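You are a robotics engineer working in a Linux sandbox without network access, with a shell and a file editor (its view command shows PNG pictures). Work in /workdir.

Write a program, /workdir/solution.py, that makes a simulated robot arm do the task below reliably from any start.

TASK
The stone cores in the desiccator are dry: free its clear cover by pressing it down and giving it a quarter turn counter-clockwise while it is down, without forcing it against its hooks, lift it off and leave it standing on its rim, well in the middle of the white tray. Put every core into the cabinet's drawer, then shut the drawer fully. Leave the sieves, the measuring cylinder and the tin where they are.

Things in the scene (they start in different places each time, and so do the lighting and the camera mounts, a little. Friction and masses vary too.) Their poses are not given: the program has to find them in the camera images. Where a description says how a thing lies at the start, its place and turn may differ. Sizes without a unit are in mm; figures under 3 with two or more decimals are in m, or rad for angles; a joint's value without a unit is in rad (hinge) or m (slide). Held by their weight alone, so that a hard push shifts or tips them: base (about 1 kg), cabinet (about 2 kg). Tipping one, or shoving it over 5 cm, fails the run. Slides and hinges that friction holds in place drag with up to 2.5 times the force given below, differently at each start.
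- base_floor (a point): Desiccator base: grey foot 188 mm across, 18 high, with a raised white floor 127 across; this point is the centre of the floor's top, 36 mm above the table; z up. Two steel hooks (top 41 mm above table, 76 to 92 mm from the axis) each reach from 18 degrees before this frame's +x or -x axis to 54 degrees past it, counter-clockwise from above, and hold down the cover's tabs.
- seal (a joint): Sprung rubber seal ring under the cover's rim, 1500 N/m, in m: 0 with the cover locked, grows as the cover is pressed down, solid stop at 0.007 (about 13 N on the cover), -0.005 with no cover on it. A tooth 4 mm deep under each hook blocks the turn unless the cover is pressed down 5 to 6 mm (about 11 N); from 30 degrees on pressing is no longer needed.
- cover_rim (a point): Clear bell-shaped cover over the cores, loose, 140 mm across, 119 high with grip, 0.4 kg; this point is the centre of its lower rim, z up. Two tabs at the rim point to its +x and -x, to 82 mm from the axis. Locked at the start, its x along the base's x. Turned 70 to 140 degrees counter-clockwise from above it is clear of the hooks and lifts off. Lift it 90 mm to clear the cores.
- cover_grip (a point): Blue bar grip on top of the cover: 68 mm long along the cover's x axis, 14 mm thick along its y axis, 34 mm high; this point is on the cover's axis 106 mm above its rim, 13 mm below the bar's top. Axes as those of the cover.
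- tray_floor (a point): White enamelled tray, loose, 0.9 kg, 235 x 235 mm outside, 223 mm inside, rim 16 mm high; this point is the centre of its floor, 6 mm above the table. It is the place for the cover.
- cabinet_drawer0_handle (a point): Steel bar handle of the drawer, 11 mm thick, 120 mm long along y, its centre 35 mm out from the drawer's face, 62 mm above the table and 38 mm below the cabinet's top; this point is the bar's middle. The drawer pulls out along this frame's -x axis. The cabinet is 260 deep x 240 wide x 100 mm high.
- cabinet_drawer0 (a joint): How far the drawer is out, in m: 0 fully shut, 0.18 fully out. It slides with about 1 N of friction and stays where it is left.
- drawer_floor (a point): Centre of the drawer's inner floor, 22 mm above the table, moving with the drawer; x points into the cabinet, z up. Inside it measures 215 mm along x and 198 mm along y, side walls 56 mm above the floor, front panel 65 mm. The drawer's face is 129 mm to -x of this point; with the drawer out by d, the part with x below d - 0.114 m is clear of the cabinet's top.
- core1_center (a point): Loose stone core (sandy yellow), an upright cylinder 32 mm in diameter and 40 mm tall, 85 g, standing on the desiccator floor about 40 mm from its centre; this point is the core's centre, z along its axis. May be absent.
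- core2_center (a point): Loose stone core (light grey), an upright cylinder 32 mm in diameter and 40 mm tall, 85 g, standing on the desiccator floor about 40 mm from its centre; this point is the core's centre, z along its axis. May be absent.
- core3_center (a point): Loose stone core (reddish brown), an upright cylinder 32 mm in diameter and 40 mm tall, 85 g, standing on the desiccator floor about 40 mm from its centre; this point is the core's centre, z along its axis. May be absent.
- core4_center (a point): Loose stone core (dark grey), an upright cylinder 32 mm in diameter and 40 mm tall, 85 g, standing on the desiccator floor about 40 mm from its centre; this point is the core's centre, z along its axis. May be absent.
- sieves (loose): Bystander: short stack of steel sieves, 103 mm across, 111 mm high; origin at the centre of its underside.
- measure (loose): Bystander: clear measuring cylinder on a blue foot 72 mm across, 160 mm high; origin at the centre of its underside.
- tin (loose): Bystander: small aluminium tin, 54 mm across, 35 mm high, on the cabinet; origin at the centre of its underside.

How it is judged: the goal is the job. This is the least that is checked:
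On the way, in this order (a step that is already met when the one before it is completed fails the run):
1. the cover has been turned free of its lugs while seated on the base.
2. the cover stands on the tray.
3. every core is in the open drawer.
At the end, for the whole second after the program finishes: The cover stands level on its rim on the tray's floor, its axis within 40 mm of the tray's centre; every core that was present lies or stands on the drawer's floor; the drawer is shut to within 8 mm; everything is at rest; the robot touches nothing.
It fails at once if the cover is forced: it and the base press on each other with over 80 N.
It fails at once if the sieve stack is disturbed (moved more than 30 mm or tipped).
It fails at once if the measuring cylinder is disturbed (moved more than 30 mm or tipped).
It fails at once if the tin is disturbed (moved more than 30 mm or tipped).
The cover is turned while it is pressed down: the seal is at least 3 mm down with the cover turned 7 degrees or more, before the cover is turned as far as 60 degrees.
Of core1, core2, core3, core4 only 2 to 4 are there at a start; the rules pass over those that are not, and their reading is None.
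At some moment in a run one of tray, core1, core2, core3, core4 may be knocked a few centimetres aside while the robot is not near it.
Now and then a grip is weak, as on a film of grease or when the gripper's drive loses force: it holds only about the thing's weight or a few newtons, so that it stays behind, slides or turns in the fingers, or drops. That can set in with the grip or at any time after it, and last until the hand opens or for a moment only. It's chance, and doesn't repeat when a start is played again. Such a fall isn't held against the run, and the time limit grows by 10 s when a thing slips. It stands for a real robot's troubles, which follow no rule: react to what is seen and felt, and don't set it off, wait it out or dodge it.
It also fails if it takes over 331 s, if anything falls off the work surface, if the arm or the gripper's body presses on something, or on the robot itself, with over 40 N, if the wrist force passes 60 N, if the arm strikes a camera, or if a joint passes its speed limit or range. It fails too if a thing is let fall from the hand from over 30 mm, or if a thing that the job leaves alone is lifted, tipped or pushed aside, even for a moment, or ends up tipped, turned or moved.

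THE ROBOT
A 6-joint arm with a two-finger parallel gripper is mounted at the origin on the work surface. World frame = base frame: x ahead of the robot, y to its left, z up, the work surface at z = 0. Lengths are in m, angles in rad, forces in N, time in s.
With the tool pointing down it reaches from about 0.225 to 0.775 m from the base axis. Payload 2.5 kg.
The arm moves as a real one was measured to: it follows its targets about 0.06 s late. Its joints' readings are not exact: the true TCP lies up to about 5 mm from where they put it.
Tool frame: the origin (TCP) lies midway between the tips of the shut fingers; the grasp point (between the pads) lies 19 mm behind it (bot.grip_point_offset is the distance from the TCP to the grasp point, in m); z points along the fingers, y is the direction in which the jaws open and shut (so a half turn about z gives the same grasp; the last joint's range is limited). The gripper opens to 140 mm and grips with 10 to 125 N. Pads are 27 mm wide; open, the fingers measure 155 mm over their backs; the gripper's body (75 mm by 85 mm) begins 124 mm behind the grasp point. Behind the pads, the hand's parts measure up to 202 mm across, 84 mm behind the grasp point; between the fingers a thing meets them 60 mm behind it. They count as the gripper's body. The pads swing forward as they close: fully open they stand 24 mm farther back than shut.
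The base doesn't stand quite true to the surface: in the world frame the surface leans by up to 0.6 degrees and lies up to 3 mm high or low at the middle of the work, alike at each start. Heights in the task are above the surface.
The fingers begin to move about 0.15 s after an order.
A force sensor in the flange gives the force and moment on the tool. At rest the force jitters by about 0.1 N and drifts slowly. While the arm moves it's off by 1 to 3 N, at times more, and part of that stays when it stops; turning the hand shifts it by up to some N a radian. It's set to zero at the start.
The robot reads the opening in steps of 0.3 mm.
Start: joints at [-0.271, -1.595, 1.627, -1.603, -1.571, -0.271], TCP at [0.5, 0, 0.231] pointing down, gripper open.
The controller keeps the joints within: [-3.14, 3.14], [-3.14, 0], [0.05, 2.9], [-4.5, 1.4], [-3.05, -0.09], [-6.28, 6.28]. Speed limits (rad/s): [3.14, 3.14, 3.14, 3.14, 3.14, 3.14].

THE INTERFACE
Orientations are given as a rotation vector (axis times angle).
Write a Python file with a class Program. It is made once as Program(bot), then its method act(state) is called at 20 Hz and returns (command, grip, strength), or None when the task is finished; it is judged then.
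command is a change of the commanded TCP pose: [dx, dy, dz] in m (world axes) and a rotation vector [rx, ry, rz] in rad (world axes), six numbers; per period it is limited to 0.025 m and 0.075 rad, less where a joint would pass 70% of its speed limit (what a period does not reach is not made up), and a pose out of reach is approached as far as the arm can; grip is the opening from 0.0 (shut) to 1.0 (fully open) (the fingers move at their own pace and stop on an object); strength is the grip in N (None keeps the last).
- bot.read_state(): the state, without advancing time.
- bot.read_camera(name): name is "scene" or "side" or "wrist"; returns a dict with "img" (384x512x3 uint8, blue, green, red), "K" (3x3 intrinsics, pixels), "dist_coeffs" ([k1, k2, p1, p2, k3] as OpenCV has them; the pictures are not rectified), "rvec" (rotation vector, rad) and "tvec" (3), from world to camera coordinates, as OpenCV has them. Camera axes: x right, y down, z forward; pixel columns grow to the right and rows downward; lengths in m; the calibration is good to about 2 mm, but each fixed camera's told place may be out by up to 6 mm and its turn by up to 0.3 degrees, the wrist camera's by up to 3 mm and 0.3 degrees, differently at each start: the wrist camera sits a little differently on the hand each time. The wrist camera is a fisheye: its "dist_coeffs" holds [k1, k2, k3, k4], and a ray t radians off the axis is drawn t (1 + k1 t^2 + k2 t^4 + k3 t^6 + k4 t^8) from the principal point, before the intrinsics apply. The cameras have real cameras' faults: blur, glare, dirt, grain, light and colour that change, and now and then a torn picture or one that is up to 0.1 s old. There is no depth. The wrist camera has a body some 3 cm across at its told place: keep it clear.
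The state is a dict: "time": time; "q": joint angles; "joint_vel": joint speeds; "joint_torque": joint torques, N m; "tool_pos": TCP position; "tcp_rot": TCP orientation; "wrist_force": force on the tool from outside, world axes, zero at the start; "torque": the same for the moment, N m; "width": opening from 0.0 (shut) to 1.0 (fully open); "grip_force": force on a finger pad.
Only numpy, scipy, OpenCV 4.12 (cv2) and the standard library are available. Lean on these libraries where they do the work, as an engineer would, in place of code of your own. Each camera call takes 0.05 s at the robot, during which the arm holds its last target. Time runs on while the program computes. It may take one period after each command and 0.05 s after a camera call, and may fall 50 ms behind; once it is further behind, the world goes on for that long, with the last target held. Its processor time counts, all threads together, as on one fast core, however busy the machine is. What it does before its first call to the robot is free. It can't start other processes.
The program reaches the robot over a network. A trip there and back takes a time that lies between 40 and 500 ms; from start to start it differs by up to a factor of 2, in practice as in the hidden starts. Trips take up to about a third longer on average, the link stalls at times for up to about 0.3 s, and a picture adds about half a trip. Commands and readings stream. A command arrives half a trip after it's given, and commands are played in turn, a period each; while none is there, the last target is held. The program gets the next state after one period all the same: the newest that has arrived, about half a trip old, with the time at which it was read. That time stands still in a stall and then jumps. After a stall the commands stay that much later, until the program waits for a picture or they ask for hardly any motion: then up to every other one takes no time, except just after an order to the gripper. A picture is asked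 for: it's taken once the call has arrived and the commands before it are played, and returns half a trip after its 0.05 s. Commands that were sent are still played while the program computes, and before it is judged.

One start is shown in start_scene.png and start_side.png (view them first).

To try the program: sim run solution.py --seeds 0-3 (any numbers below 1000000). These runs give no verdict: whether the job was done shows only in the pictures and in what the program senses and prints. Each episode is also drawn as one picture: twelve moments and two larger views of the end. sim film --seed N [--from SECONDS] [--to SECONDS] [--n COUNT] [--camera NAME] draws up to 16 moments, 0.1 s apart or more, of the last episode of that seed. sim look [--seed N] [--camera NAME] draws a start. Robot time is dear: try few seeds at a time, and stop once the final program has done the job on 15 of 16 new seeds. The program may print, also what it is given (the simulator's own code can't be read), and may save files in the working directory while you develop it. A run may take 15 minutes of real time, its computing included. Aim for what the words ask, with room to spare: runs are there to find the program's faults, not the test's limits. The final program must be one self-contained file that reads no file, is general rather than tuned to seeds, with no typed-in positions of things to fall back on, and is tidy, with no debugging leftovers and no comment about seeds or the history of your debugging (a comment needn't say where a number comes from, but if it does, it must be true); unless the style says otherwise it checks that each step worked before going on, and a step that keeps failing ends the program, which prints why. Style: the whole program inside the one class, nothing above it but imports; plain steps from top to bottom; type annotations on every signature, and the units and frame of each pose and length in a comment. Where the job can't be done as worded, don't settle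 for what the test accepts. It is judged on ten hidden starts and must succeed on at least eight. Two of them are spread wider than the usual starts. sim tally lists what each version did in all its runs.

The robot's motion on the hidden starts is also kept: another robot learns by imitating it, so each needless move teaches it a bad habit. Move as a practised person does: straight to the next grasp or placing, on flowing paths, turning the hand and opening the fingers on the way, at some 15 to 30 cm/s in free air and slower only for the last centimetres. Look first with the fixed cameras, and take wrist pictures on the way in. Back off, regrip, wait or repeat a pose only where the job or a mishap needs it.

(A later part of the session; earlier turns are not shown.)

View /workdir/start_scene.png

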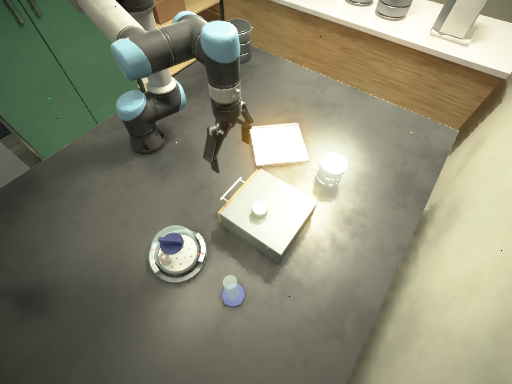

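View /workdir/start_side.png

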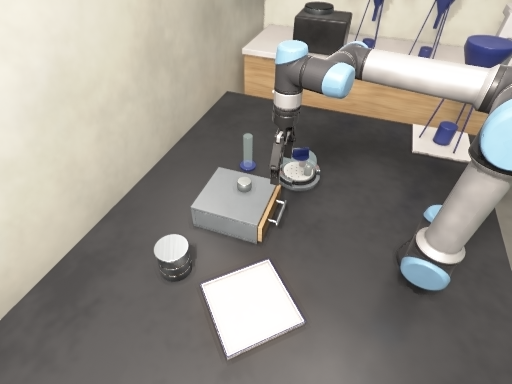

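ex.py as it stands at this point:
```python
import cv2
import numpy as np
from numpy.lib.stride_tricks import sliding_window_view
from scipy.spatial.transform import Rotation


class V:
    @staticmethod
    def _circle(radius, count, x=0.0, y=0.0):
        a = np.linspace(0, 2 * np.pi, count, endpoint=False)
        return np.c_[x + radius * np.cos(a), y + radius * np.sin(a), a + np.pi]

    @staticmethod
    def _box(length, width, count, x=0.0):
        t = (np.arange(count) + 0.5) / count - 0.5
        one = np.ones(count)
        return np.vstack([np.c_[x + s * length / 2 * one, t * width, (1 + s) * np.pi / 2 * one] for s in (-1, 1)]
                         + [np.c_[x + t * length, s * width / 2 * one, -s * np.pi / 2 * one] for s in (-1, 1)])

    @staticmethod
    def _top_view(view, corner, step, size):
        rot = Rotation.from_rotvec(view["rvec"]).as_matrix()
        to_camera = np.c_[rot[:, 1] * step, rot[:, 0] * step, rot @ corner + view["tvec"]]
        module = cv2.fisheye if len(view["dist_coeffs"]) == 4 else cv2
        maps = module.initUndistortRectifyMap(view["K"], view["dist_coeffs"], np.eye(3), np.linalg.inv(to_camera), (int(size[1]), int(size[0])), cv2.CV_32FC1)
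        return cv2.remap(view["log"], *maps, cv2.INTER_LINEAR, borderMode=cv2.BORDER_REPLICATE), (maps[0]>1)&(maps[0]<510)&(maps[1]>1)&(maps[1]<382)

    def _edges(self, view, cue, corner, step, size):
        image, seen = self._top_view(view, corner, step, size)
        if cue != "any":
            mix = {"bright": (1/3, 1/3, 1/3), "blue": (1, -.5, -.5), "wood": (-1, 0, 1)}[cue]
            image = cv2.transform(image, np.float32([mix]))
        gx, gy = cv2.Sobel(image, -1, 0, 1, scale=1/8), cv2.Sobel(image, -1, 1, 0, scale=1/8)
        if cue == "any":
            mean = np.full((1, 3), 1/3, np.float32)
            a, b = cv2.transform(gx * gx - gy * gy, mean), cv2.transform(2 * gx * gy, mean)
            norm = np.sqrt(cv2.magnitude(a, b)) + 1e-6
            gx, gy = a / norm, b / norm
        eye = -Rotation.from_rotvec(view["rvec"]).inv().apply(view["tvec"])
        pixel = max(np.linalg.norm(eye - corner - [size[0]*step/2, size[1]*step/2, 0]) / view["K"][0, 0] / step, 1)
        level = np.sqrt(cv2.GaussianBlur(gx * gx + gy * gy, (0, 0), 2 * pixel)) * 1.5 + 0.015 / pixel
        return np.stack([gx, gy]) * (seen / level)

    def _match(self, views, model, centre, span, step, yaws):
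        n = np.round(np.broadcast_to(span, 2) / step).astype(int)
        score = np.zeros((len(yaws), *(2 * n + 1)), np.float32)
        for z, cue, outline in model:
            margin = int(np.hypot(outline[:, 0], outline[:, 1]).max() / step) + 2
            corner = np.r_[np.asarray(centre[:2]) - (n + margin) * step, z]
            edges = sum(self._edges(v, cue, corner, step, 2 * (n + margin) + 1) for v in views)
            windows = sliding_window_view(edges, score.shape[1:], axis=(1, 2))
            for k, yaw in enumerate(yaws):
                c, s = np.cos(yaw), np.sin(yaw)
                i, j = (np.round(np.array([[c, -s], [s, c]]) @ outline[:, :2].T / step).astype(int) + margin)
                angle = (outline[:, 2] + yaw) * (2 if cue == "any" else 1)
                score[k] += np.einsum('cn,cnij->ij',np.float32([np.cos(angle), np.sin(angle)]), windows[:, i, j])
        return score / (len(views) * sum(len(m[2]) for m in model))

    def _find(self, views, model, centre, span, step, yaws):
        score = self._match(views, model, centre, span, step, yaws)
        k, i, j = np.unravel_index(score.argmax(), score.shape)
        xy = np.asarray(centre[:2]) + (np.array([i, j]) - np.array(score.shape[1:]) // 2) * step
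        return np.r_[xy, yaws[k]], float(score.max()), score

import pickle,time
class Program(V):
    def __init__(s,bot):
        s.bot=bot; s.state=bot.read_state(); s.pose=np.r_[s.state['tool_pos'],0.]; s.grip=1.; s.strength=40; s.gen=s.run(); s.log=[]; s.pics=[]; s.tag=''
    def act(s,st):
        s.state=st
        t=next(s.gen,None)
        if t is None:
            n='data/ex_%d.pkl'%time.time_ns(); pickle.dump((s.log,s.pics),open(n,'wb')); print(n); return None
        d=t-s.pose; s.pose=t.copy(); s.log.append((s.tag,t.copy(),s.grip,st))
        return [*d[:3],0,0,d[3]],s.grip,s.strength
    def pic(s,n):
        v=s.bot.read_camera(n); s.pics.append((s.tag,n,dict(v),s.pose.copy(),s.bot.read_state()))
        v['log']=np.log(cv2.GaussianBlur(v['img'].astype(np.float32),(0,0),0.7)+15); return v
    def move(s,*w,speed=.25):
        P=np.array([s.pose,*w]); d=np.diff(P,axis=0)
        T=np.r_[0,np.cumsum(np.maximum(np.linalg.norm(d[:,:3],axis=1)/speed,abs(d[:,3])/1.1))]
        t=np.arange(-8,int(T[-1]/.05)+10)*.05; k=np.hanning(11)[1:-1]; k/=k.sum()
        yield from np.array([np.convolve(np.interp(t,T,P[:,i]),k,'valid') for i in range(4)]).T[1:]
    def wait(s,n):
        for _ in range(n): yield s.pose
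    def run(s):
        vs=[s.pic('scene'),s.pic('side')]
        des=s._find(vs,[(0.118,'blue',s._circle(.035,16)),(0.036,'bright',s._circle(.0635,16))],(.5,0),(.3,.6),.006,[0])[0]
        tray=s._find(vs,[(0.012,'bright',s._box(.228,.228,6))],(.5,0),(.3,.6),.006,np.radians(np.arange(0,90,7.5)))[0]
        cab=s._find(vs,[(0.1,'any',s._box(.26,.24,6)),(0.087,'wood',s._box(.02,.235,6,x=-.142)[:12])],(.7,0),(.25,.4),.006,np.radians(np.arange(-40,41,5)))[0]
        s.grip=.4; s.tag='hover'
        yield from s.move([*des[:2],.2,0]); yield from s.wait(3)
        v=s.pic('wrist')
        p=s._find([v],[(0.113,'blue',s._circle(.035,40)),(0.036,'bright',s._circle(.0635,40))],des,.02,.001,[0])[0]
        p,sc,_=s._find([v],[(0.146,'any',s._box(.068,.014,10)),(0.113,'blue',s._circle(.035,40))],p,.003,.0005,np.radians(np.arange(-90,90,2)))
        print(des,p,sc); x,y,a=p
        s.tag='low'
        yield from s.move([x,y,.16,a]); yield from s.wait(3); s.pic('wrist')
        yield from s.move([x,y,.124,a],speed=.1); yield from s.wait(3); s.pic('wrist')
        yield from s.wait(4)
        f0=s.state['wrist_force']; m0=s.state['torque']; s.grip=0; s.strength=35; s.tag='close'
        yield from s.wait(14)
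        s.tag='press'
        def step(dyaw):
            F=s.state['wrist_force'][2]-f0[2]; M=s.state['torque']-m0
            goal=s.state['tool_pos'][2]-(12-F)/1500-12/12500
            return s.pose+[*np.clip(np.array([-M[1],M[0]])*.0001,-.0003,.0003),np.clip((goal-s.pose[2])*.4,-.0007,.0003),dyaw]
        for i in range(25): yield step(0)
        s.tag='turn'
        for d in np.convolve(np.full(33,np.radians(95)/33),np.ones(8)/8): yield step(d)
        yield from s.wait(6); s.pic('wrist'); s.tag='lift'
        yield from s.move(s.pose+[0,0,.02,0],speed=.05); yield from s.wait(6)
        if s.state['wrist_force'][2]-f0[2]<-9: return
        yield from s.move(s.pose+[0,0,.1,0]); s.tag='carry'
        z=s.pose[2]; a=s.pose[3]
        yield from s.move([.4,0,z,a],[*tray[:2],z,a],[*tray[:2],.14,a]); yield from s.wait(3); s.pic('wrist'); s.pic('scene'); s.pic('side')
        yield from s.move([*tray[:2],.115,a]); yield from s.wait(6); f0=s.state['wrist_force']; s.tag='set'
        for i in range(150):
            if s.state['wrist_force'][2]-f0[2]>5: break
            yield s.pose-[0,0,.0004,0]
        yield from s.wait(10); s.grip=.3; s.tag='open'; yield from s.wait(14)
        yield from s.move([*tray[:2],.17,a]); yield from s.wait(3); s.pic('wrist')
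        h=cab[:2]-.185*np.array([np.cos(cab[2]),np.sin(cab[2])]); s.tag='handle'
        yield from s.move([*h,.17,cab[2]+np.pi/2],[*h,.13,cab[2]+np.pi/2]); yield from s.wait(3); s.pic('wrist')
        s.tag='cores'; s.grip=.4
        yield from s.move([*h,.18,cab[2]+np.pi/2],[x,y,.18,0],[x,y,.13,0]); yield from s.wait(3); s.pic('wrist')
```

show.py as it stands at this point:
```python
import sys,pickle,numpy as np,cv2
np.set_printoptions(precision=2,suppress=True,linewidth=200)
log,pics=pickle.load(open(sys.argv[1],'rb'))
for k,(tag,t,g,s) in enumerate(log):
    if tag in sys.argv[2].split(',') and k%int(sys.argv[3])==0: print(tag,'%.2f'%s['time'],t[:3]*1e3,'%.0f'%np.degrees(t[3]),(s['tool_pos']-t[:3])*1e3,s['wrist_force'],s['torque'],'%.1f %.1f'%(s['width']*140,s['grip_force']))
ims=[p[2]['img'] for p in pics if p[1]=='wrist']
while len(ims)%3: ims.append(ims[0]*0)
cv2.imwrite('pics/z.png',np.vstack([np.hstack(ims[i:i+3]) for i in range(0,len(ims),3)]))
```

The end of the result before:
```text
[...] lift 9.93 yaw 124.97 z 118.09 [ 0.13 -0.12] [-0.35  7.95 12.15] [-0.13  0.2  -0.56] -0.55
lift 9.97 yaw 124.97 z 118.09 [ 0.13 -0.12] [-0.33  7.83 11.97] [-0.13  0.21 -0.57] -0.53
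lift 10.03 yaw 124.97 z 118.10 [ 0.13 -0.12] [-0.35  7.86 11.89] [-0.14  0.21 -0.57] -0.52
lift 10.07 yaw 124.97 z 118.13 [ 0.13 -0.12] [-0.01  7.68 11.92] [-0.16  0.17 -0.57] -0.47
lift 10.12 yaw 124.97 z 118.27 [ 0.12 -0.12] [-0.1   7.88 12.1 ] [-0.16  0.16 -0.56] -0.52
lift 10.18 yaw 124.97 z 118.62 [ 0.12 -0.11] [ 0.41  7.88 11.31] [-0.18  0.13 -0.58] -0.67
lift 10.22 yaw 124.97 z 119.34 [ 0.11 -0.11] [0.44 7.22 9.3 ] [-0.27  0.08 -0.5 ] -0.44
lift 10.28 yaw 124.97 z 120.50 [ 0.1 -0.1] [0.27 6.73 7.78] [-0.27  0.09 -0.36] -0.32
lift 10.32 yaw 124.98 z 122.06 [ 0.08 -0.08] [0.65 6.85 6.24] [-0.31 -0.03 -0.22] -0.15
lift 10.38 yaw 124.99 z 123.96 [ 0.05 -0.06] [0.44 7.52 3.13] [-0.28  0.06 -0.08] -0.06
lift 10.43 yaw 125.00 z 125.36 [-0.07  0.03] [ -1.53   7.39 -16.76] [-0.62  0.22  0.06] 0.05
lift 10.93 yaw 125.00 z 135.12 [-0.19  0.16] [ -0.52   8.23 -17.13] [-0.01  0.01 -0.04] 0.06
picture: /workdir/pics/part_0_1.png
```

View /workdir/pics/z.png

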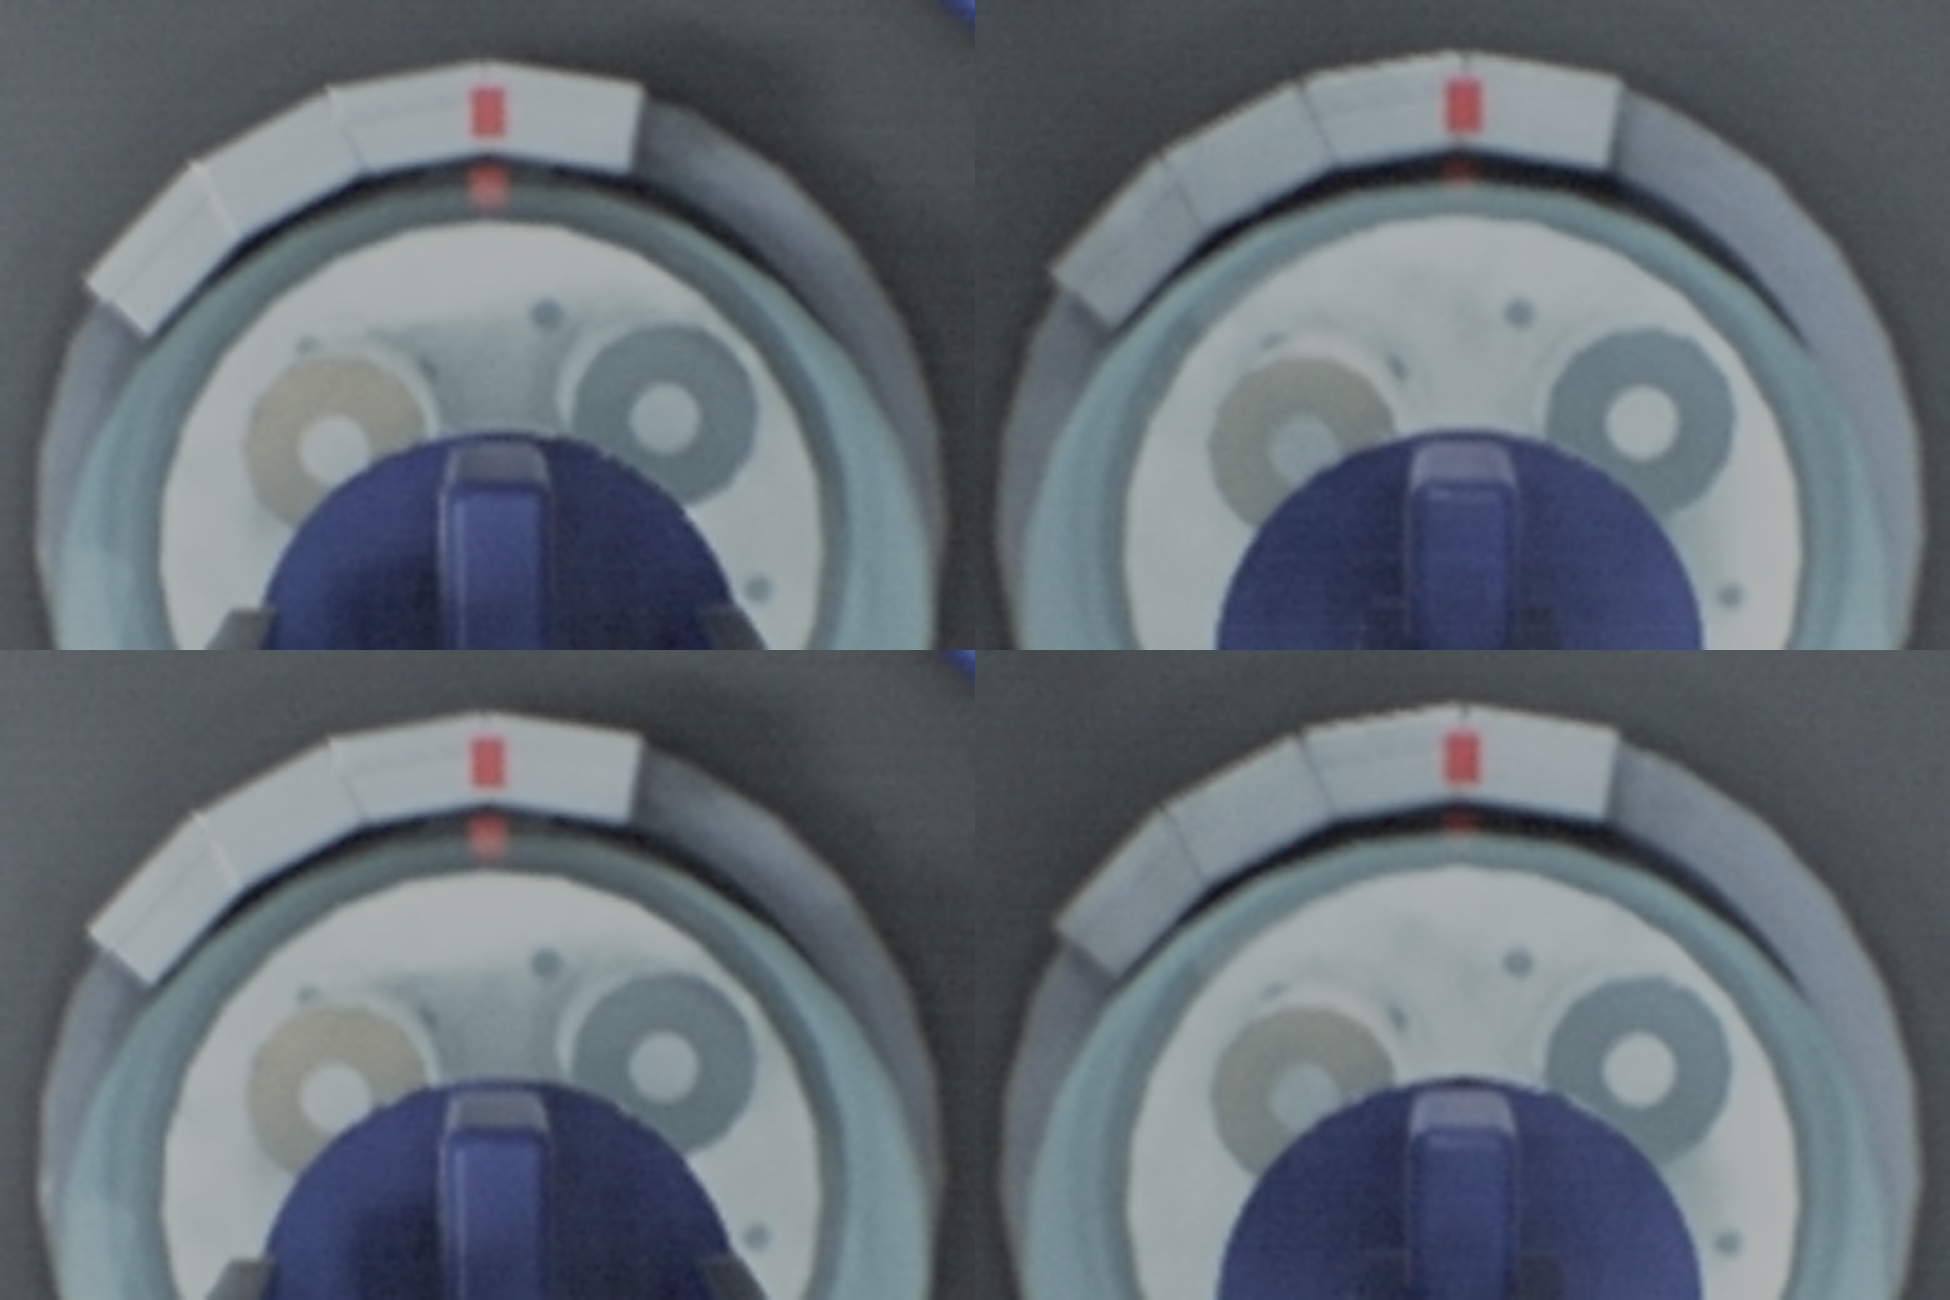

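```bash
cd /workdir; python3 - <<'E'
t=open('ex.py').read()
a=t.index("        s.tag='press'"); 
t=t[:a]+'''        def step(dyaw,G):
            F=s.state['wrist_force'][2]-f0[2]; M=s.state['torque']-m0
            goal=s.state['tool_pos'][2]-(G-F)/1500-G/12500
            return s.pose+[*np.clip(np.array([-M[1],M[0]])*.0001,-.0003,.0003),np.clip((goal-s.pose[2])*.4,-.0007,.0003),dyaw]
        for G in (4.5,8,10.5):
            s.tag='press'
            for i in range(14): yield step(0,G)
            s.tag='turn'
            for i in range(20): yield step(np.radians(.6),G)
            yield from s.wait(3); s.pic('wrist')
            for i in range(20): yield step(-np.radians(.6),G)
'''
open('ex2.py','w').write(t)
E
rm data/ex_*; sim run ex2.py --seeds 1-2;  python3 - <<'E'
import pickle,glob,numpy as np,cv2
from scipy.spatial.transform import Rotation as R
np.set_printoptions(precision=2,suppress=True,linewidth=200)
ims=[]
for f in sorted(glob.glob('data/ex_*')):
    log,pics=pickle.load(open(f,'rb'))
    for k,(tag,t,g,s) in enumerate(log):
        M=R.from_rotvec(s['tcp_rot']).as_matrix()
        if tag in('turn','press','close') and k%3==0: print(tag,'yaw %.1f z %.2f'%(np.degrees(np.arctan2(M[1,0],M[0,0])),s['tool_pos'][2]*1e3),s['wrist_force'],s['torque'])
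    w=[p[2]['img'] for p in pics if p[1]=='wrist']
    ims.append(np.hstack([cv2.resize(i[85:285,170:345],None,fx=2.8,fy=2.8,interpolation=cv2.INTER_CUBIC) for i in w[2:]]))
cv2.imwrite('pics/z.png',np.vstack(ims))
E
```

View /workdir/pics/z.png

```text
seed 1: ran (16.89 s)
  peaks (forces smoothed over 0.04 s; joint_speed as a share of its limit): {'wrist_N': 11.23, 'joint_speed': 0.35}
  printed:
    [ 0.548 -0.27   0.   ] [ 0.5445     -0.271       0.52359878] 0.6143556833267212
    data/ex_1799217308571078392.pkl
seed 2: ran (16.72 s)
  peaks (forces smoothed over 0.04 s; joint_speed as a share of its limit): {'wrist_N': 10.82, 'joint_speed': 0.34}
  printed:
    [0.488 0.408 0.   ] [ 0.4815      0.3965     -0.52359878] 0.5106738805770874
    data/ex_1799217308613716345.pkl
seed 1 drawn, picture: /workdir/pics/film_38_1.png
seed 2 drawn, picture: /workdir/pics/film_38_2.png
2 run
close yaw 30.0 z 123.99 [1.72 2.74 0.52] [ 0.02 -0.01  0.02]
close yaw 30.0 z 124.00 [2.03 2.47 0.76] [ 0.01 -0.03  0.04]
close yaw 30.0 z 124.00 [1.53 2.69 0.94] [ 0.01 -0.01  0.04]
close yaw 30.0 z 123.99 [1.85 2.55 0.79] [ 0.03 -0.01  0.03]
close yaw 30.0 z 124.27 [1.8  0.25 2.42] [-0.54  0.01  0.01]
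press yaw 30.0 z 124.27 [1.68 0.02 2.61] [-0.54  0.01  0.01]
press yaw 30.0 z 124.27 [1.58 0.3  2.58] [-0.51  0.03  0.  ]
press yaw 30.0 z 123.19 [0.7  1.66 4.29] [-0.23  0.14  0.01]
press yaw 30.0 z 122.93 [1.18 1.83 4.74] [-0.    0.16 -0.01]
press yaw 30.0 z 122.94 [1.6  2.24 4.9 ] [0.09 0.11 0.  ]
turn yaw 30.0 z 122.94 [1.72 2.04 5.01] [ 0.09  0.03 -0.02]
turn yaw 30.4 z 123.00 [1.9  2.4  4.81] [ 0.07  0.04 -0.26]
turn yaw 32.1 z 123.01 [2.28 2.16 5.19] [ 0.31  0.05 -0.3 ]
turn yaw 33.9 z 122.99 [2.12 1.9  4.56] [ 0.22  0.1  -0.38]
turn yaw 35.7 z 123.10 [1.58 1.85 5.02] [ 0.16  0.19 -0.38]
turn yaw 37.5 z 122.90 [1.26 2.74 5.04] [ 0.18  0.24 -0.38]
turn yaw 39.2 z 123.05 [2.79 2.07 4.37] [ 0.12  0.16 -0.37]
turn yaw 41.0 z 123.12 [1.93 3.51 5.67] [ 0.13  0.21 -0.36]
turn yaw 42.0 z 122.98 [2.39 2.36 5.12] [ 0.16  0.28 -0.38]
turn yaw 41.0 z 123.27 [1.65 2.47 4.29] [0.13 0.16 0.33]
turn yaw 39.2 z 123.26 [1.83 2.2  4.05] [0.1  0.17 0.35]
turn yaw 37.5 z 123.12 [1.88 2.33 4.16] [0.07 0.12 0.37]
turn yaw 35.7 z 123.04 [1.47 1.74 5.42] [0.06 0.06 0.47]
turn yaw 34.0 z 122.89 [1.99 1.76 4.58] [0.22 0.03 0.45]
press yaw 32.1 z 123.08 [2.53 1.77 4.74] [ 0.24 -0.01  0.43]
press yaw 30.3 z 122.85 [1.28 3.19 6.09] [0.36 0.06 0.45]
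press yaw 30.0 z 121.44 [1.68 2.16 7.59] [0.4  0.12 0.48]
press yaw 30.0 z 121.15 [1.54 2.59 8.13] [0.34 0.17 0.5 ]
press yaw 30.0 z 121.00 [1.45 2.15 8.58] [0.2  0.11 0.51]
turn yaw 30.0 z 121.06 [1.63 1.54 7.94] [-0.   -0.01  0.51]
turn yaw 30.4 z 121.07 [2.51 1.2  8.23] [0.01 0.05 0.19]
turn yaw 32.1 z 120.83 [2.7  1.47 7.83] [ 0.1   0.13 -0.43]
turn yaw 33.9 z 120.91 [2.97 1.87 8.11] [ 0.09  0.05 -0.43]
turn yaw 35.7 z 120.83 [2.66 2.33 8.16] [ 0.06 -0.01 -0.43]
turn yaw 37.5 z 120.82 [2.33 2.   6.64] [ 0.07  0.08 -0.4 ]
turn yaw 39.3 z 120.65 [1.98 3.67 8.26] [ 0.21  0.34 -0.43]
turn yaw 40.9 z 119.95 [1.94 3.48 9.76] [ 0.24  0.4  -0.47]
turn yaw 42.0 z 120.06 [2.17 3.38 8.74] [ 0.2   0.36 -0.46]
turn yaw 41.0 z 120.39 [2.74 2.55 7.74] [0.12 0.01 0.39]
turn yaw 39.3 z 120.39 [2.36 1.61 8.34] [ 0.19 -0.01  0.5 ]
turn yaw 37.5 z 120.31 [1.75 1.83 8.87] [ 0.24 -0.    0.51]
turn yaw 35.7 z 120.33 [3.27 1.68 8.4 ] [0.3 0.  0.5]
turn yaw 33.9 z 120.59 [2.43 2.56 7.43] [ 0.27 -0.04  0.5 ]
press yaw 32.1 z 120.62 [2.03 1.76 8.18] [ 0.25 -0.02  0.5 ]
press yaw 30.3 z 120.39 [1.6  2.39 9.94] [0.29 0.01 0.49]
press yaw 30.0 z 119.36 [ 1.57  2.59 11.28] [0.28 0.1  0.56]
press yaw 30.0 z 119.63 [ 0.6   2.01 10.89] [0.18 0.1  0.55]
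press yaw 30.0 z 119.68 [ 1.01  1.94 10.71] [0.07 0.04 0.55]
turn yaw 30.0 z 119.61 [ 1.44  1.64 10.73] [0.04 0.02 0.56]
turn yaw 30.3 z 119.53 [ 1.86  1.33 11.25] [0.02 0.1  0.33]
turn yaw 32.0 z 119.45 [ 2.52  2.18 10.82] [ 0.1   0.24 -0.48]
turn yaw 33.8 z 119.46 [ 2.01  2.92 10.63] [ 0.19  0.29 -0.48]
turn yaw 35.6 z 119.34 [ 2.87  2.6  10.34] [ 0.17  0.3  -0.48]
turn yaw 37.4 z 119.31 [3.16 2.23 9.31] [ 0.14  0.28 -0.48]
turn yaw 39.2 z 119.02 [ 1.44  3.37 10.54] [ 0.16  0.29 -0.48]
turn yaw 41.0 z 118.60 [ 2.47  2.77 11.3 ] [ 0.16  0.28 -0.5 ]
turn yaw 42.0 z 118.63 [ 2.59  3.26 11.21] [ 0.15  0.26 -0.5 ]
turn yaw 41.0 z 118.80 [ 2.83  2.43 11.15] [ 0.14 -0.01  0.33]
turn yaw 39.4 z 118.92 [ 2.1   2.8  10.64] [ 0.21 -0.05  0.56]
turn yaw 37.5 z 118.92 [ 2.36  1.33 10.77] [0.28 0.   0.56]
turn yaw 35.9 z 118.94 [ 1.69  2.07 10.76] [0.31 0.   0.55]
turn yaw 33.9 z 119.01 [2.32 2.17 9.63] [ 0.29 -0.01  0.57]
close yaw -30.0 z 124.00 [-0.17 -1.1   0.55] [ 0.01 -0.02  0.01]
close yaw -30.0 z 124.00 [-0.18 -1.41  0.19] [ 0.02 -0.01  0.02]
close yaw -30.0 z 124.00 [-0.11 -1.13  0.27] [ 0.02 -0.01  0.  ]
close yaw -30.0 z 124.26 [-0.05  0.31  2.26] [ 0.35 -0.1  -0.14]
press yaw -30.0 z 124.25 [0.   0.47 2.22] [ 0.36 -0.1  -0.14]
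press yaw -30.0 z 124.21 [-0.22 -0.24  3.93] [ 0.23  0.04 -0.13]
press yaw -30.0 z 123.17 [-0.69 -0.53  4.7 ] [ 0.1   0.23 -0.14]
press yaw -30.0 z 123.46 [-1.41 -0.64  4.42] [ 0.06  0.25 -0.14]
press yaw -30.0 z 123.37 [-0.74 -0.67  4.66] [ 0.03  0.14 -0.13]
turn yaw -30.0 z 123.34 [-0.43 -0.84  4.77] [ 0.04  0.04 -0.13]
turn yaw -29.5 z 123.39 [-0.06 -1.2   5.21] [ 0.01 -0.02 -0.26]
turn yaw -27.8 z 123.41 [-0.03 -0.62  4.91] [-0.05 -0.04 -0.27]
turn yaw -26.0 z 123.52 [-1.76 -0.96  4.26] [-0.06 -0.01 -0.32]
turn yaw -24.2 z 123.70 [-0.47 -0.69  3.82] [-0.17  0.01 -0.32]
turn yaw -22.5 z 123.41 [-0.3  -1.77  5.36] [-0.21  0.05 -0.33]
turn yaw -20.7 z 123.42 [-0.82 -0.64  3.83] [-0.17 -0.04 -0.31]
turn yaw -18.9 z 123.40 [-0.24 -1.51  4.87] [-0.19  0.04 -0.31]
turn yaw -18.0 z 123.15 [ 0.28 -1.02  5.63] [-0.21  0.05 -0.32]
turn yaw -19.0 z 123.53 [ 0.8  -1.46  4.39] [-0.09  0.1   0.27]
turn yaw -20.8 z 123.64 [-0.32 -1.01  3.09] [0.06 0.07 0.25]
turn yaw -22.6 z 123.53 [ 0.39 -0.74  3.28] [0.13 0.12 0.25]
turn yaw -24.4 z 123.30 [ 0.12 -0.56  4.59] [0.06 0.12 0.32]
turn yaw -26.2 z 123.19 [-1.1  -0.77  4.01] [0.03 0.14 0.32]
press yaw -28.0 z 123.26 [-0.28 -1.49  4.13] [0.03 0.16 0.34]
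press yaw -29.7 z 123.13 [-0.59 -1.36  5.49] [-0.04  0.22  0.32]
press yaw -30.0 z 121.61 [-1.36 -1.25  7.66] [-0.06  0.25  0.37]
press yaw -30.0 z 121.54 [-1.04 -1.61  7.44] [-0.07  0.18  0.36]
press yaw -30.0 z 121.51 [-0.78 -1.42  7.91] [-0.05  0.12  0.37]
turn yaw -30.0 z 121.30 [-0.61 -1.65  7.7 ] [0.02 0.06 0.37]
turn yaw -29.5 z 121.41 [ 0.02 -1.31  7.38] [-0.06 -0.05  0.01]
turn yaw -27.9 z 121.23 [-0.49 -1.79  7.81] [-0.08  0.   -0.37]
turn yaw -26.1 z 121.00 [-0.59 -0.6   8.31] [-0.14  0.06 -0.38]
turn yaw -24.3 z 120.96 [-0.59 -1.2   7.88] [-0.17  0.06 -0.39]
turn yaw -22.5 z 121.03 [ 0.41 -0.24  7.87] [-0.21  0.05 -0.37]
turn yaw -20.8 z 120.84 [-0.36 -1.78  8.36] [-0.22  0.05 -0.38]
turn yaw -18.9 z 120.93 [ 0.41 -1.27  8.05] [-0.18  0.02 -0.35]
turn yaw -18.0 z 121.03 [ 0.48 -1.03  8.34] [-0.18  0.01 -0.37]
turn yaw -19.1 z 121.06 [-0.03 -1.53  7.89] [-0.05  0.11  0.4 ]
turn yaw -20.8 z 121.19 [-0.11 -0.91  7.67] [0.06 0.14 0.38]
turn yaw -22.6 z 121.06 [0.14 0.04 9.12] [0.16 0.15 0.4 ]
turn yaw -24.4 z 121.15 [ 0.3  -0.54  9.01] [0.11 0.14 0.34]
turn yaw -26.2 z 121.44 [-0.05 -0.64  6.63] [0.06 0.15 0.37]
press yaw -28.0 z 121.37 [ 0.21 -0.98  7.42] [-0.    0.22  0.38]
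press yaw -29.7 z 120.83 [-0.44 -1.    9.37] [-0.04  0.28  0.37]
press yaw -30.0 z 119.92 [-0.3  -1.71  9.39] [-0.03  0.22  0.41]
press yaw -30.0 z 119.64 [-0.3  -2.13 10.85] [-0.07  0.22  0.42]
press yaw -30.0 z 119.45 [-0.22 -1.23 10.59] [-0.01  0.08  0.39]
turn yaw -30.0 z 119.60 [ 0.45 -1.6  10.26] [0.   0.02 0.41]
turn yaw -29.6 z 119.52 [ 0.35 -1.5  10.81] [-0.07 -0.04  0.13]
turn yaw -27.9 z 119.57 [-0.51 -0.36 10.59] [-0.14  0.02 -0.41]
turn yaw -26.1 z 119.59 [-1.15 -1.59 10.14] [-0.18  0.05 -0.42]
turn yaw -24.3 z 119.46 [-0.35 -1.38 10.04] [-0.21  0.05 -0.4 ]
turn yaw -22.5 z 119.50 [ 0.28 -1.04  9.74] [-0.23  0.07 -0.41]
turn yaw -20.7 z 119.34 [ 0.64 -0.78 10.92] [-0.22  0.08 -0.41]
turn yaw -18.9 z 119.23 [ 0.38 -0.45 10.32] [-0.17  0.03 -0.41]
turn yaw -18.0 z 119.42 [ 0.89 -0.4  10.24] [-0.2   0.03 -0.4 ]
turn yaw -19.0 z 119.36 [ 0.1   0.14 11.13] [-0.05  0.14  0.41]
turn yaw -20.8 z 119.34 [ 0.83 -0.55  9.92] [0.   0.18 0.43]
turn yaw -22.6 z 119.64 [-0.1  -0.93 10.21] [-0.01  0.22  0.39]
turn yaw -24.4 z 119.23 [-1.06 -0.81 10.87] [0.01 0.21 0.41]
turn yaw -26.1 z 119.48 [-1.18 -0.04 10.26] [0.04 0.18 0.4 ]
```

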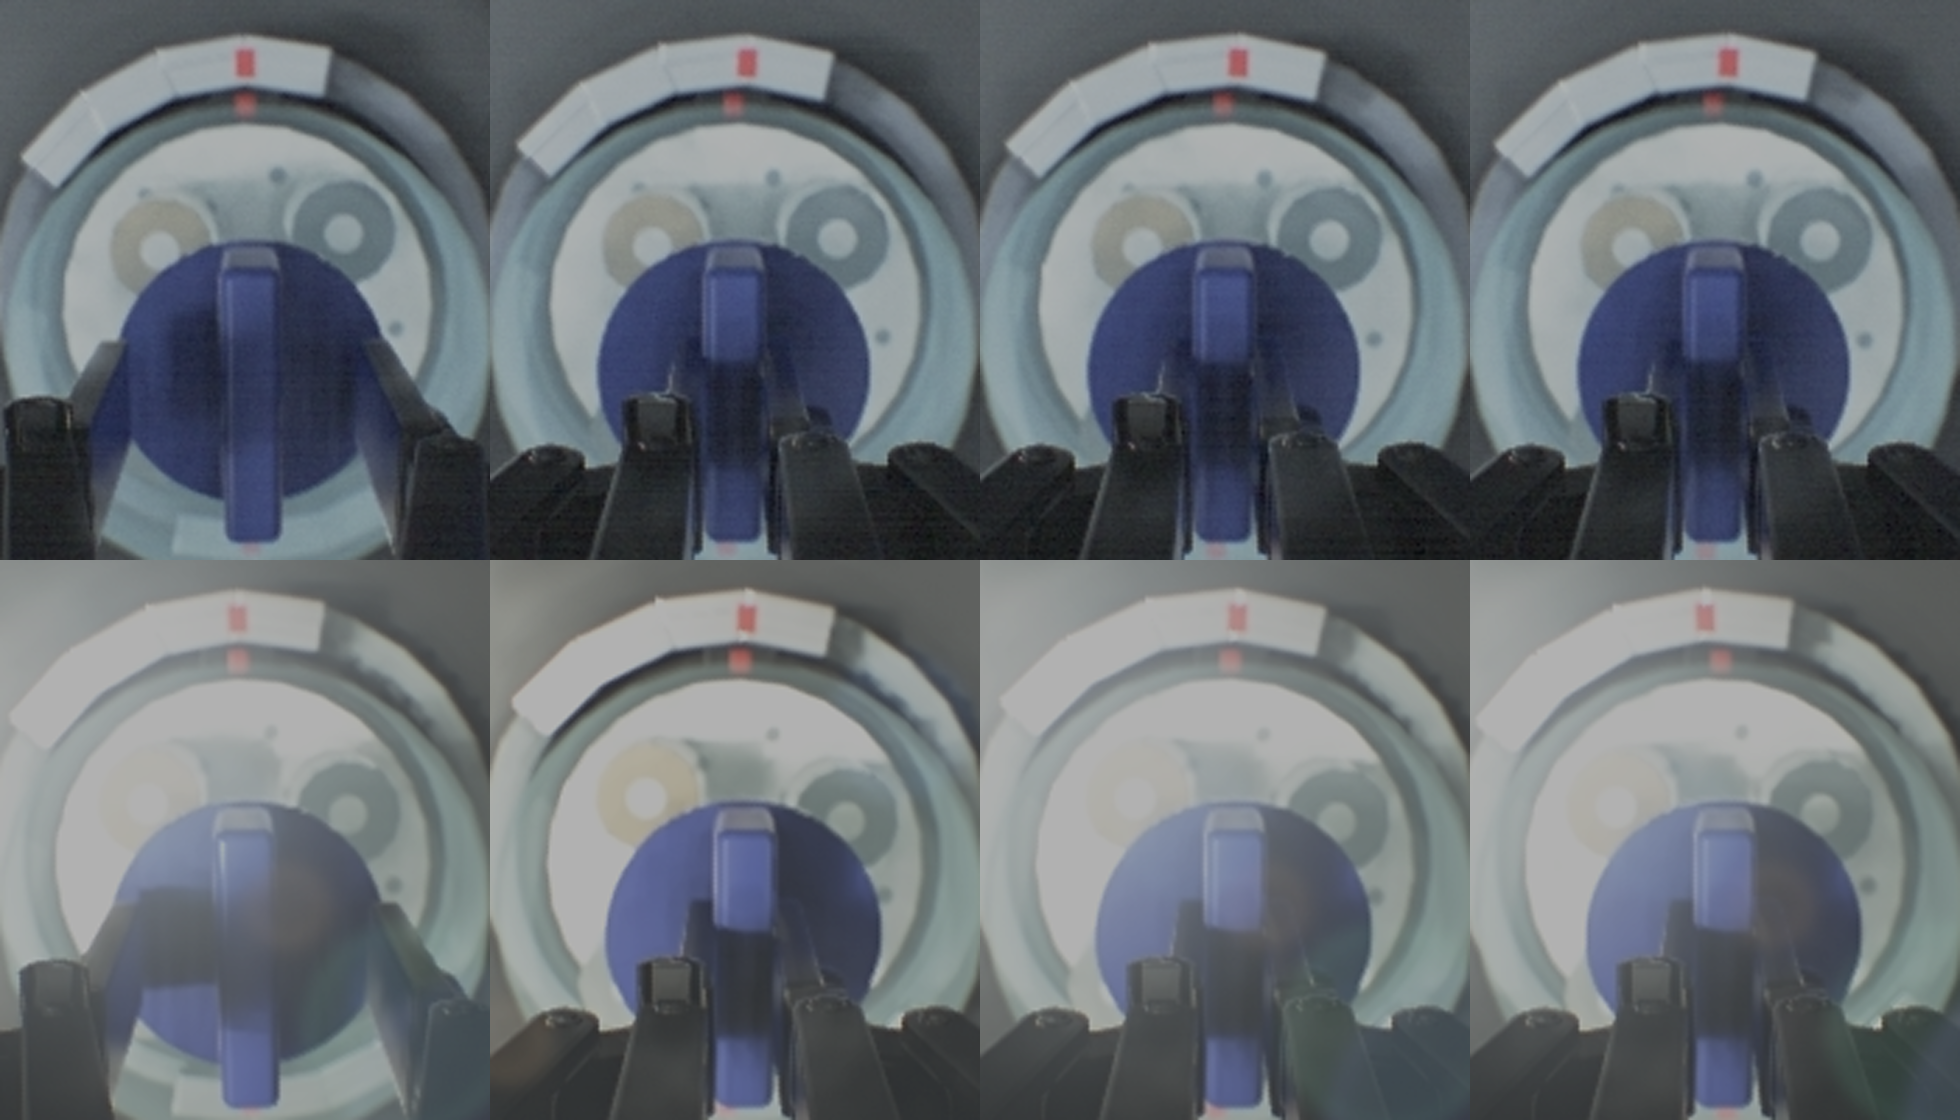

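```bash
cd /workdir; python3 - <<'E'
t=open('ex.py').read()
a=t.index("        s.tag='press'"); 
t=t[:a]+'''        def step(d,G):
            F=s.state['wrist_force'][2]-f0[2]
            goal=s.state['tool_pos'][2]-(G-F)/1500-G/12500
            return s.pose+d+[0,0,np.clip((goal-s.pose[2])*.3,-.0007,.0003),0]
        s.tag='press'
        for i in range(18): yield step(np.zeros(4),10)
        for ang,n in ((0,24),(180,48),(0,24),(90,24),(270,48)):
            s.tag='slide%d'%ang; b=a+np.radians(ang)
            for i in range(n): yield step(np.array([np.cos(b),np.sin(b),0,0])*.0004,10)
        s.pic('wrist')
'''
open('ex2.py','w').write(t)
E
rm data/ex_*; sim run ex2.py --seeds 2;  python3 - <<'E'
import pickle,glob,numpy as np,cv2
from scipy.spatial.transform import Rotation as R
np.set_printoptions(precision=2,suppress=True,linewidth=200)
for f in sorted(glob.glob('data/ex_*')):
    log,pics=pickle.load(open(f,'rb')); p0=None
    for k,(tag,t,g,s) in enumerate(log):
        Z=R.from_euler('z',-t[3])
        if tag=='close' and p0 is None: p0=s['tool_pos']; f0=s['wrist_force']
        if p0 is not None and k%3==0: print(tag,Z.apply(s['tool_pos']-p0)*1e3,Z.apply(s['wrist_force']-f0),Z.apply(s['torque']))
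E
```

```text
seed 2: ran (17.04 s)
  peaks (forces smoothed over 0.04 s; joint_speed as a share of its limit): {'wrist_N': 13.43, 'joint_speed': 0.34}
  printed:
    [0.488 0.408 0.   ] [ 0.4815      0.3965     -0.52359878] 0.5106738805770874
    data/ex_1799217369415898767.pkl
seed 2 drawn, picture: /workdir/pics/film_39_2.png
1 run
close [ 0.01 -0.    0.01] [0.21 0.12 0.29] [ 0.01 -0.01  0.01]
close [ 0.01 -0.    0.01] [ 0.36 -0.15 -0.07] [0.02 0.   0.02]
close [0.   0.   0.01] [0.28 0.13 0.01] [0.02 0.   0.  ]
close [0.04 0.26 0.26] [-0.39  1.4   2.  ] [ 0.35  0.09 -0.14]
press [0.04 0.25 0.26] [-0.43  1.57  1.96] [ 0.36  0.09 -0.14]
press [0.05 0.25 0.22] [-0.27  0.88  3.67] [ 0.19  0.15 -0.13]
press [ 0.08  0.3  -1.37] [-0.93  0.4   5.63] [-0.07  0.32 -0.15]
press [ 0.1   0.34 -3.01] [-1.69 -0.63  7.77] [-0.27  0.48 -0.16]
press [ 0.1   0.37 -3.79] [-1.56 -0.51  8.68] [-0.41  0.56 -0.14]
press [ 0.1   0.38 -4.22] [-1.42 -0.87 10.03] [-0.49  0.61 -0.14]
slide0 [ 0.1   0.39 -4.35] [-1.55 -0.89 10.28] [-0.51  0.62 -0.14]
slide0 [ 0.13  0.39 -4.26] [-2.04 -1.03  9.7 ] [-0.51  0.69 -0.14]
slide0 [ 0.61  0.39 -4.35] [-7.63 -1.94  9.98] [-0.57  2.23 -0.17]
slide0 [ 1.49  0.44 -4.33] [-7.99 -0.71  9.91] [-0.46  2.5  -0.04]
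slide0 [ 2.61  0.49 -4.37] [-7.55 -1.03 10.23] [-0.35  2.52 -0.  ]
slide0 [ 3.8   0.53 -4.42] [-8.02 -0.44  9.36] [-0.26  2.51  0.01]
slide0 [ 5.01  0.55 -4.48] [-7.58 -0.76  9.95] [-0.26  2.55  0.01]
slide0 [ 6.12  0.57 -4.63] [-7.54  0.08 10.7 ] [-0.23  2.55  0.01]
slide180 [ 7.4   0.56 -4.44] [-7.72 -0.24  9.96] [-0.22  2.52 -0.01]
slide180 [ 8.54  0.55 -4.28] [-7.77 -0.29  9.47] [-0.19  2.46  0.  ]
slide180 [ 8.23  0.57 -4.36] [-2.9   0.04  9.83] [-0.1   1.16  0.01]
slide180 [ 7.78  0.57 -4.26] [1.43 0.28 9.22] [ 0.02 -0.3   0.03]
slide180 [ 7.28  0.56 -4.19] [6.69 0.15 9.25] [ 0.05 -1.84  0.07]
slide180 [ 6.58  0.56 -4.29] [8.55 0.58 9.05] [ 0.09 -2.53  0.06]
slide180 [ 5.24  0.55 -4.17] [7.11 1.19 9.92] [ 0.1  -2.26  0.03]
slide180 [ 4.09  0.56 -4.17] [7.69 0.37 9.1 ] [ 0.09 -2.32  0.02]
slide180 [ 2.88  0.51 -4.16] [ 7.06 -0.3   9.78] [-0.07 -2.36  0.02]
slide180 [ 1.73  0.51 -4.22] [ 7.45 -0.41 10.3 ] [-0.08 -2.37  0.01]
slide180 [ 1.3   0.5  -4.16] [ 6.83 -0.11  9.42] [-0.04 -2.27  0.02]
slide180 [-0.36  0.44 -3.9 ] [6.99 0.15 9.07] [-0.11 -2.31  0.01]
slide180 [-1.42  0.46 -3.99] [ 7.19 -0.46  9.65] [-0.16 -2.37  0.  ]
slide180 [-2.6   0.49 -4.08] [ 7.7  -0.16  9.55] [-0.13 -2.35  0.02]
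slide180 [-3.93  0.45 -3.94] [7.49 0.35 7.41] [-0.04 -2.15  0.03]
slide180 [-5.08  0.45 -3.98] [ 7.25 -0.59  9.07] [-0.19 -2.28  0.02]
slide0 [-6.08  0.51 -4.38] [ 8.15 -0.65 10.22] [-0.15 -2.48  0.04]
slide0 [-7.45  0.5  -4.24] [7.82 0.49 8.84] [-0.03 -2.22  0.02]
slide0 [-7.82  0.45 -4.05] [ 5.01 -0.9   9.51] [-0.22 -1.31  0.02]
slide0 [-7.37  0.45 -4.46] [ 0.11 -1.42  9.95] [-0.34  0.27 -0.  ]
slide0 [-6.89  0.46 -4.65] [-4.9  -0.8  10.69] [-0.45  1.79 -0.02]
slide0 [-6.3   0.48 -4.6 ] [-6.98 -1.35 10.53] [-0.4   2.5  -0.01]
slide0 [-5.07  0.52 -4.4 ] [-6.89 -0.83  9.76] [-0.29  2.53  0.01]
slide0 [-3.94  0.53 -4.24] [-7.46 -0.36  9.64] [-0.22  2.49  0.01]
slide90 [-2.67  0.55 -4.37] [-6.61 -0.24 10.68] [-0.24  2.52  0.01]
slide90 [-1.48  0.55 -4.5 ] [-7.16  0.13 10.81] [-0.22  2.54  0.01]
slide90 [-0.81  0.89 -4.31] [-6.28 -2.62  9.42] [-1.14  2.36  0.02]
slide90 [-0.46  1.67 -4.32] [-3.89 -5.75  9.92] [-2.05  1.64  0.03]
slide90 [-0.14  2.67 -4.61] [-2.49 -6.95 10.45] [-2.47  1.08  0.02]
slide90 [ 0.07  3.8  -4.6 ] [-1.19 -7.48  9.83] [-2.6   0.69  0.02]
slide90 [ 0.21  4.97 -4.55] [-0.77 -8.01 10.72] [-2.64  0.46  0.02]
slide90 [ 0.29  6.15 -4.65] [-1.31 -7.91 11.22] [-2.69  0.31  0.01]
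slide270 [ 0.33  7.34 -4.47] [-0.5  -7.87 10.08] [-2.63  0.25  0.01]
slide270 [ 0.36  8.47 -4.31] [-0.31 -7.97 10.  ] [-2.63  0.19  0.01]
slide270 [ 0.45  8.83 -4.36] [ 0.04 -5.01 10.03] [-1.77  0.02  0.  ]
slide270 [ 0.43  8.29 -4.16] [ 0.03 -0.32  9.6 ] [ 0.04 -0.08 -0.03]
slide270 [ 0.45  7.74 -3.85] [0.94 5.64 8.92] [ 1.86 -0.24 -0.03]
slide270 [ 0.42  6.92 -3.75] [1.09 7.   8.36] [ 2.27 -0.15 -0.01]
slide270 [ 0.38  5.72 -3.83] [1.05 7.79 9.36] [ 2.39 -0.02  0.  ]
slide270 [ 0.36  4.54 -3.91] [0.6  7.66 9.14] [ 2.39 -0.01 -0.  ]
slide270 [ 0.32  3.25 -3.84] [0.36 7.68 8.25] [ 2.22 -0.02  0.  ]
slide270 [ 0.31  2.04 -3.84] [0.36 7.62 8.58] [ 2.26  0.03 -0.  ]
slide270 [ 0.32  0.92 -3.94] [0.07 7.89 9.4 ] [ 2.43  0.08 -0.  ]
slide270 [ 0.33 -0.26 -3.97] [ 0.18  8.85 10.44] [ 2.4   0.09 -0.01]
slide270 [ 0.31 -1.51 -3.87] [-0.19  7.23  7.99] [ 2.19  0.03 -0.01]
slide270 [ 0.28 -2.8  -3.61] [-0.4   7.09  9.  ] [2.18 0.09 0.  ]
slide270 [ 0.31 -3.87 -4.  ] [-1.42  7.5  10.02] [ 2.38  0.07 -0.02]
slide270 [ 0.31 -5.13 -3.95] [-0.33  6.92  8.52] [ 2.23  0.03 -0.01]
```

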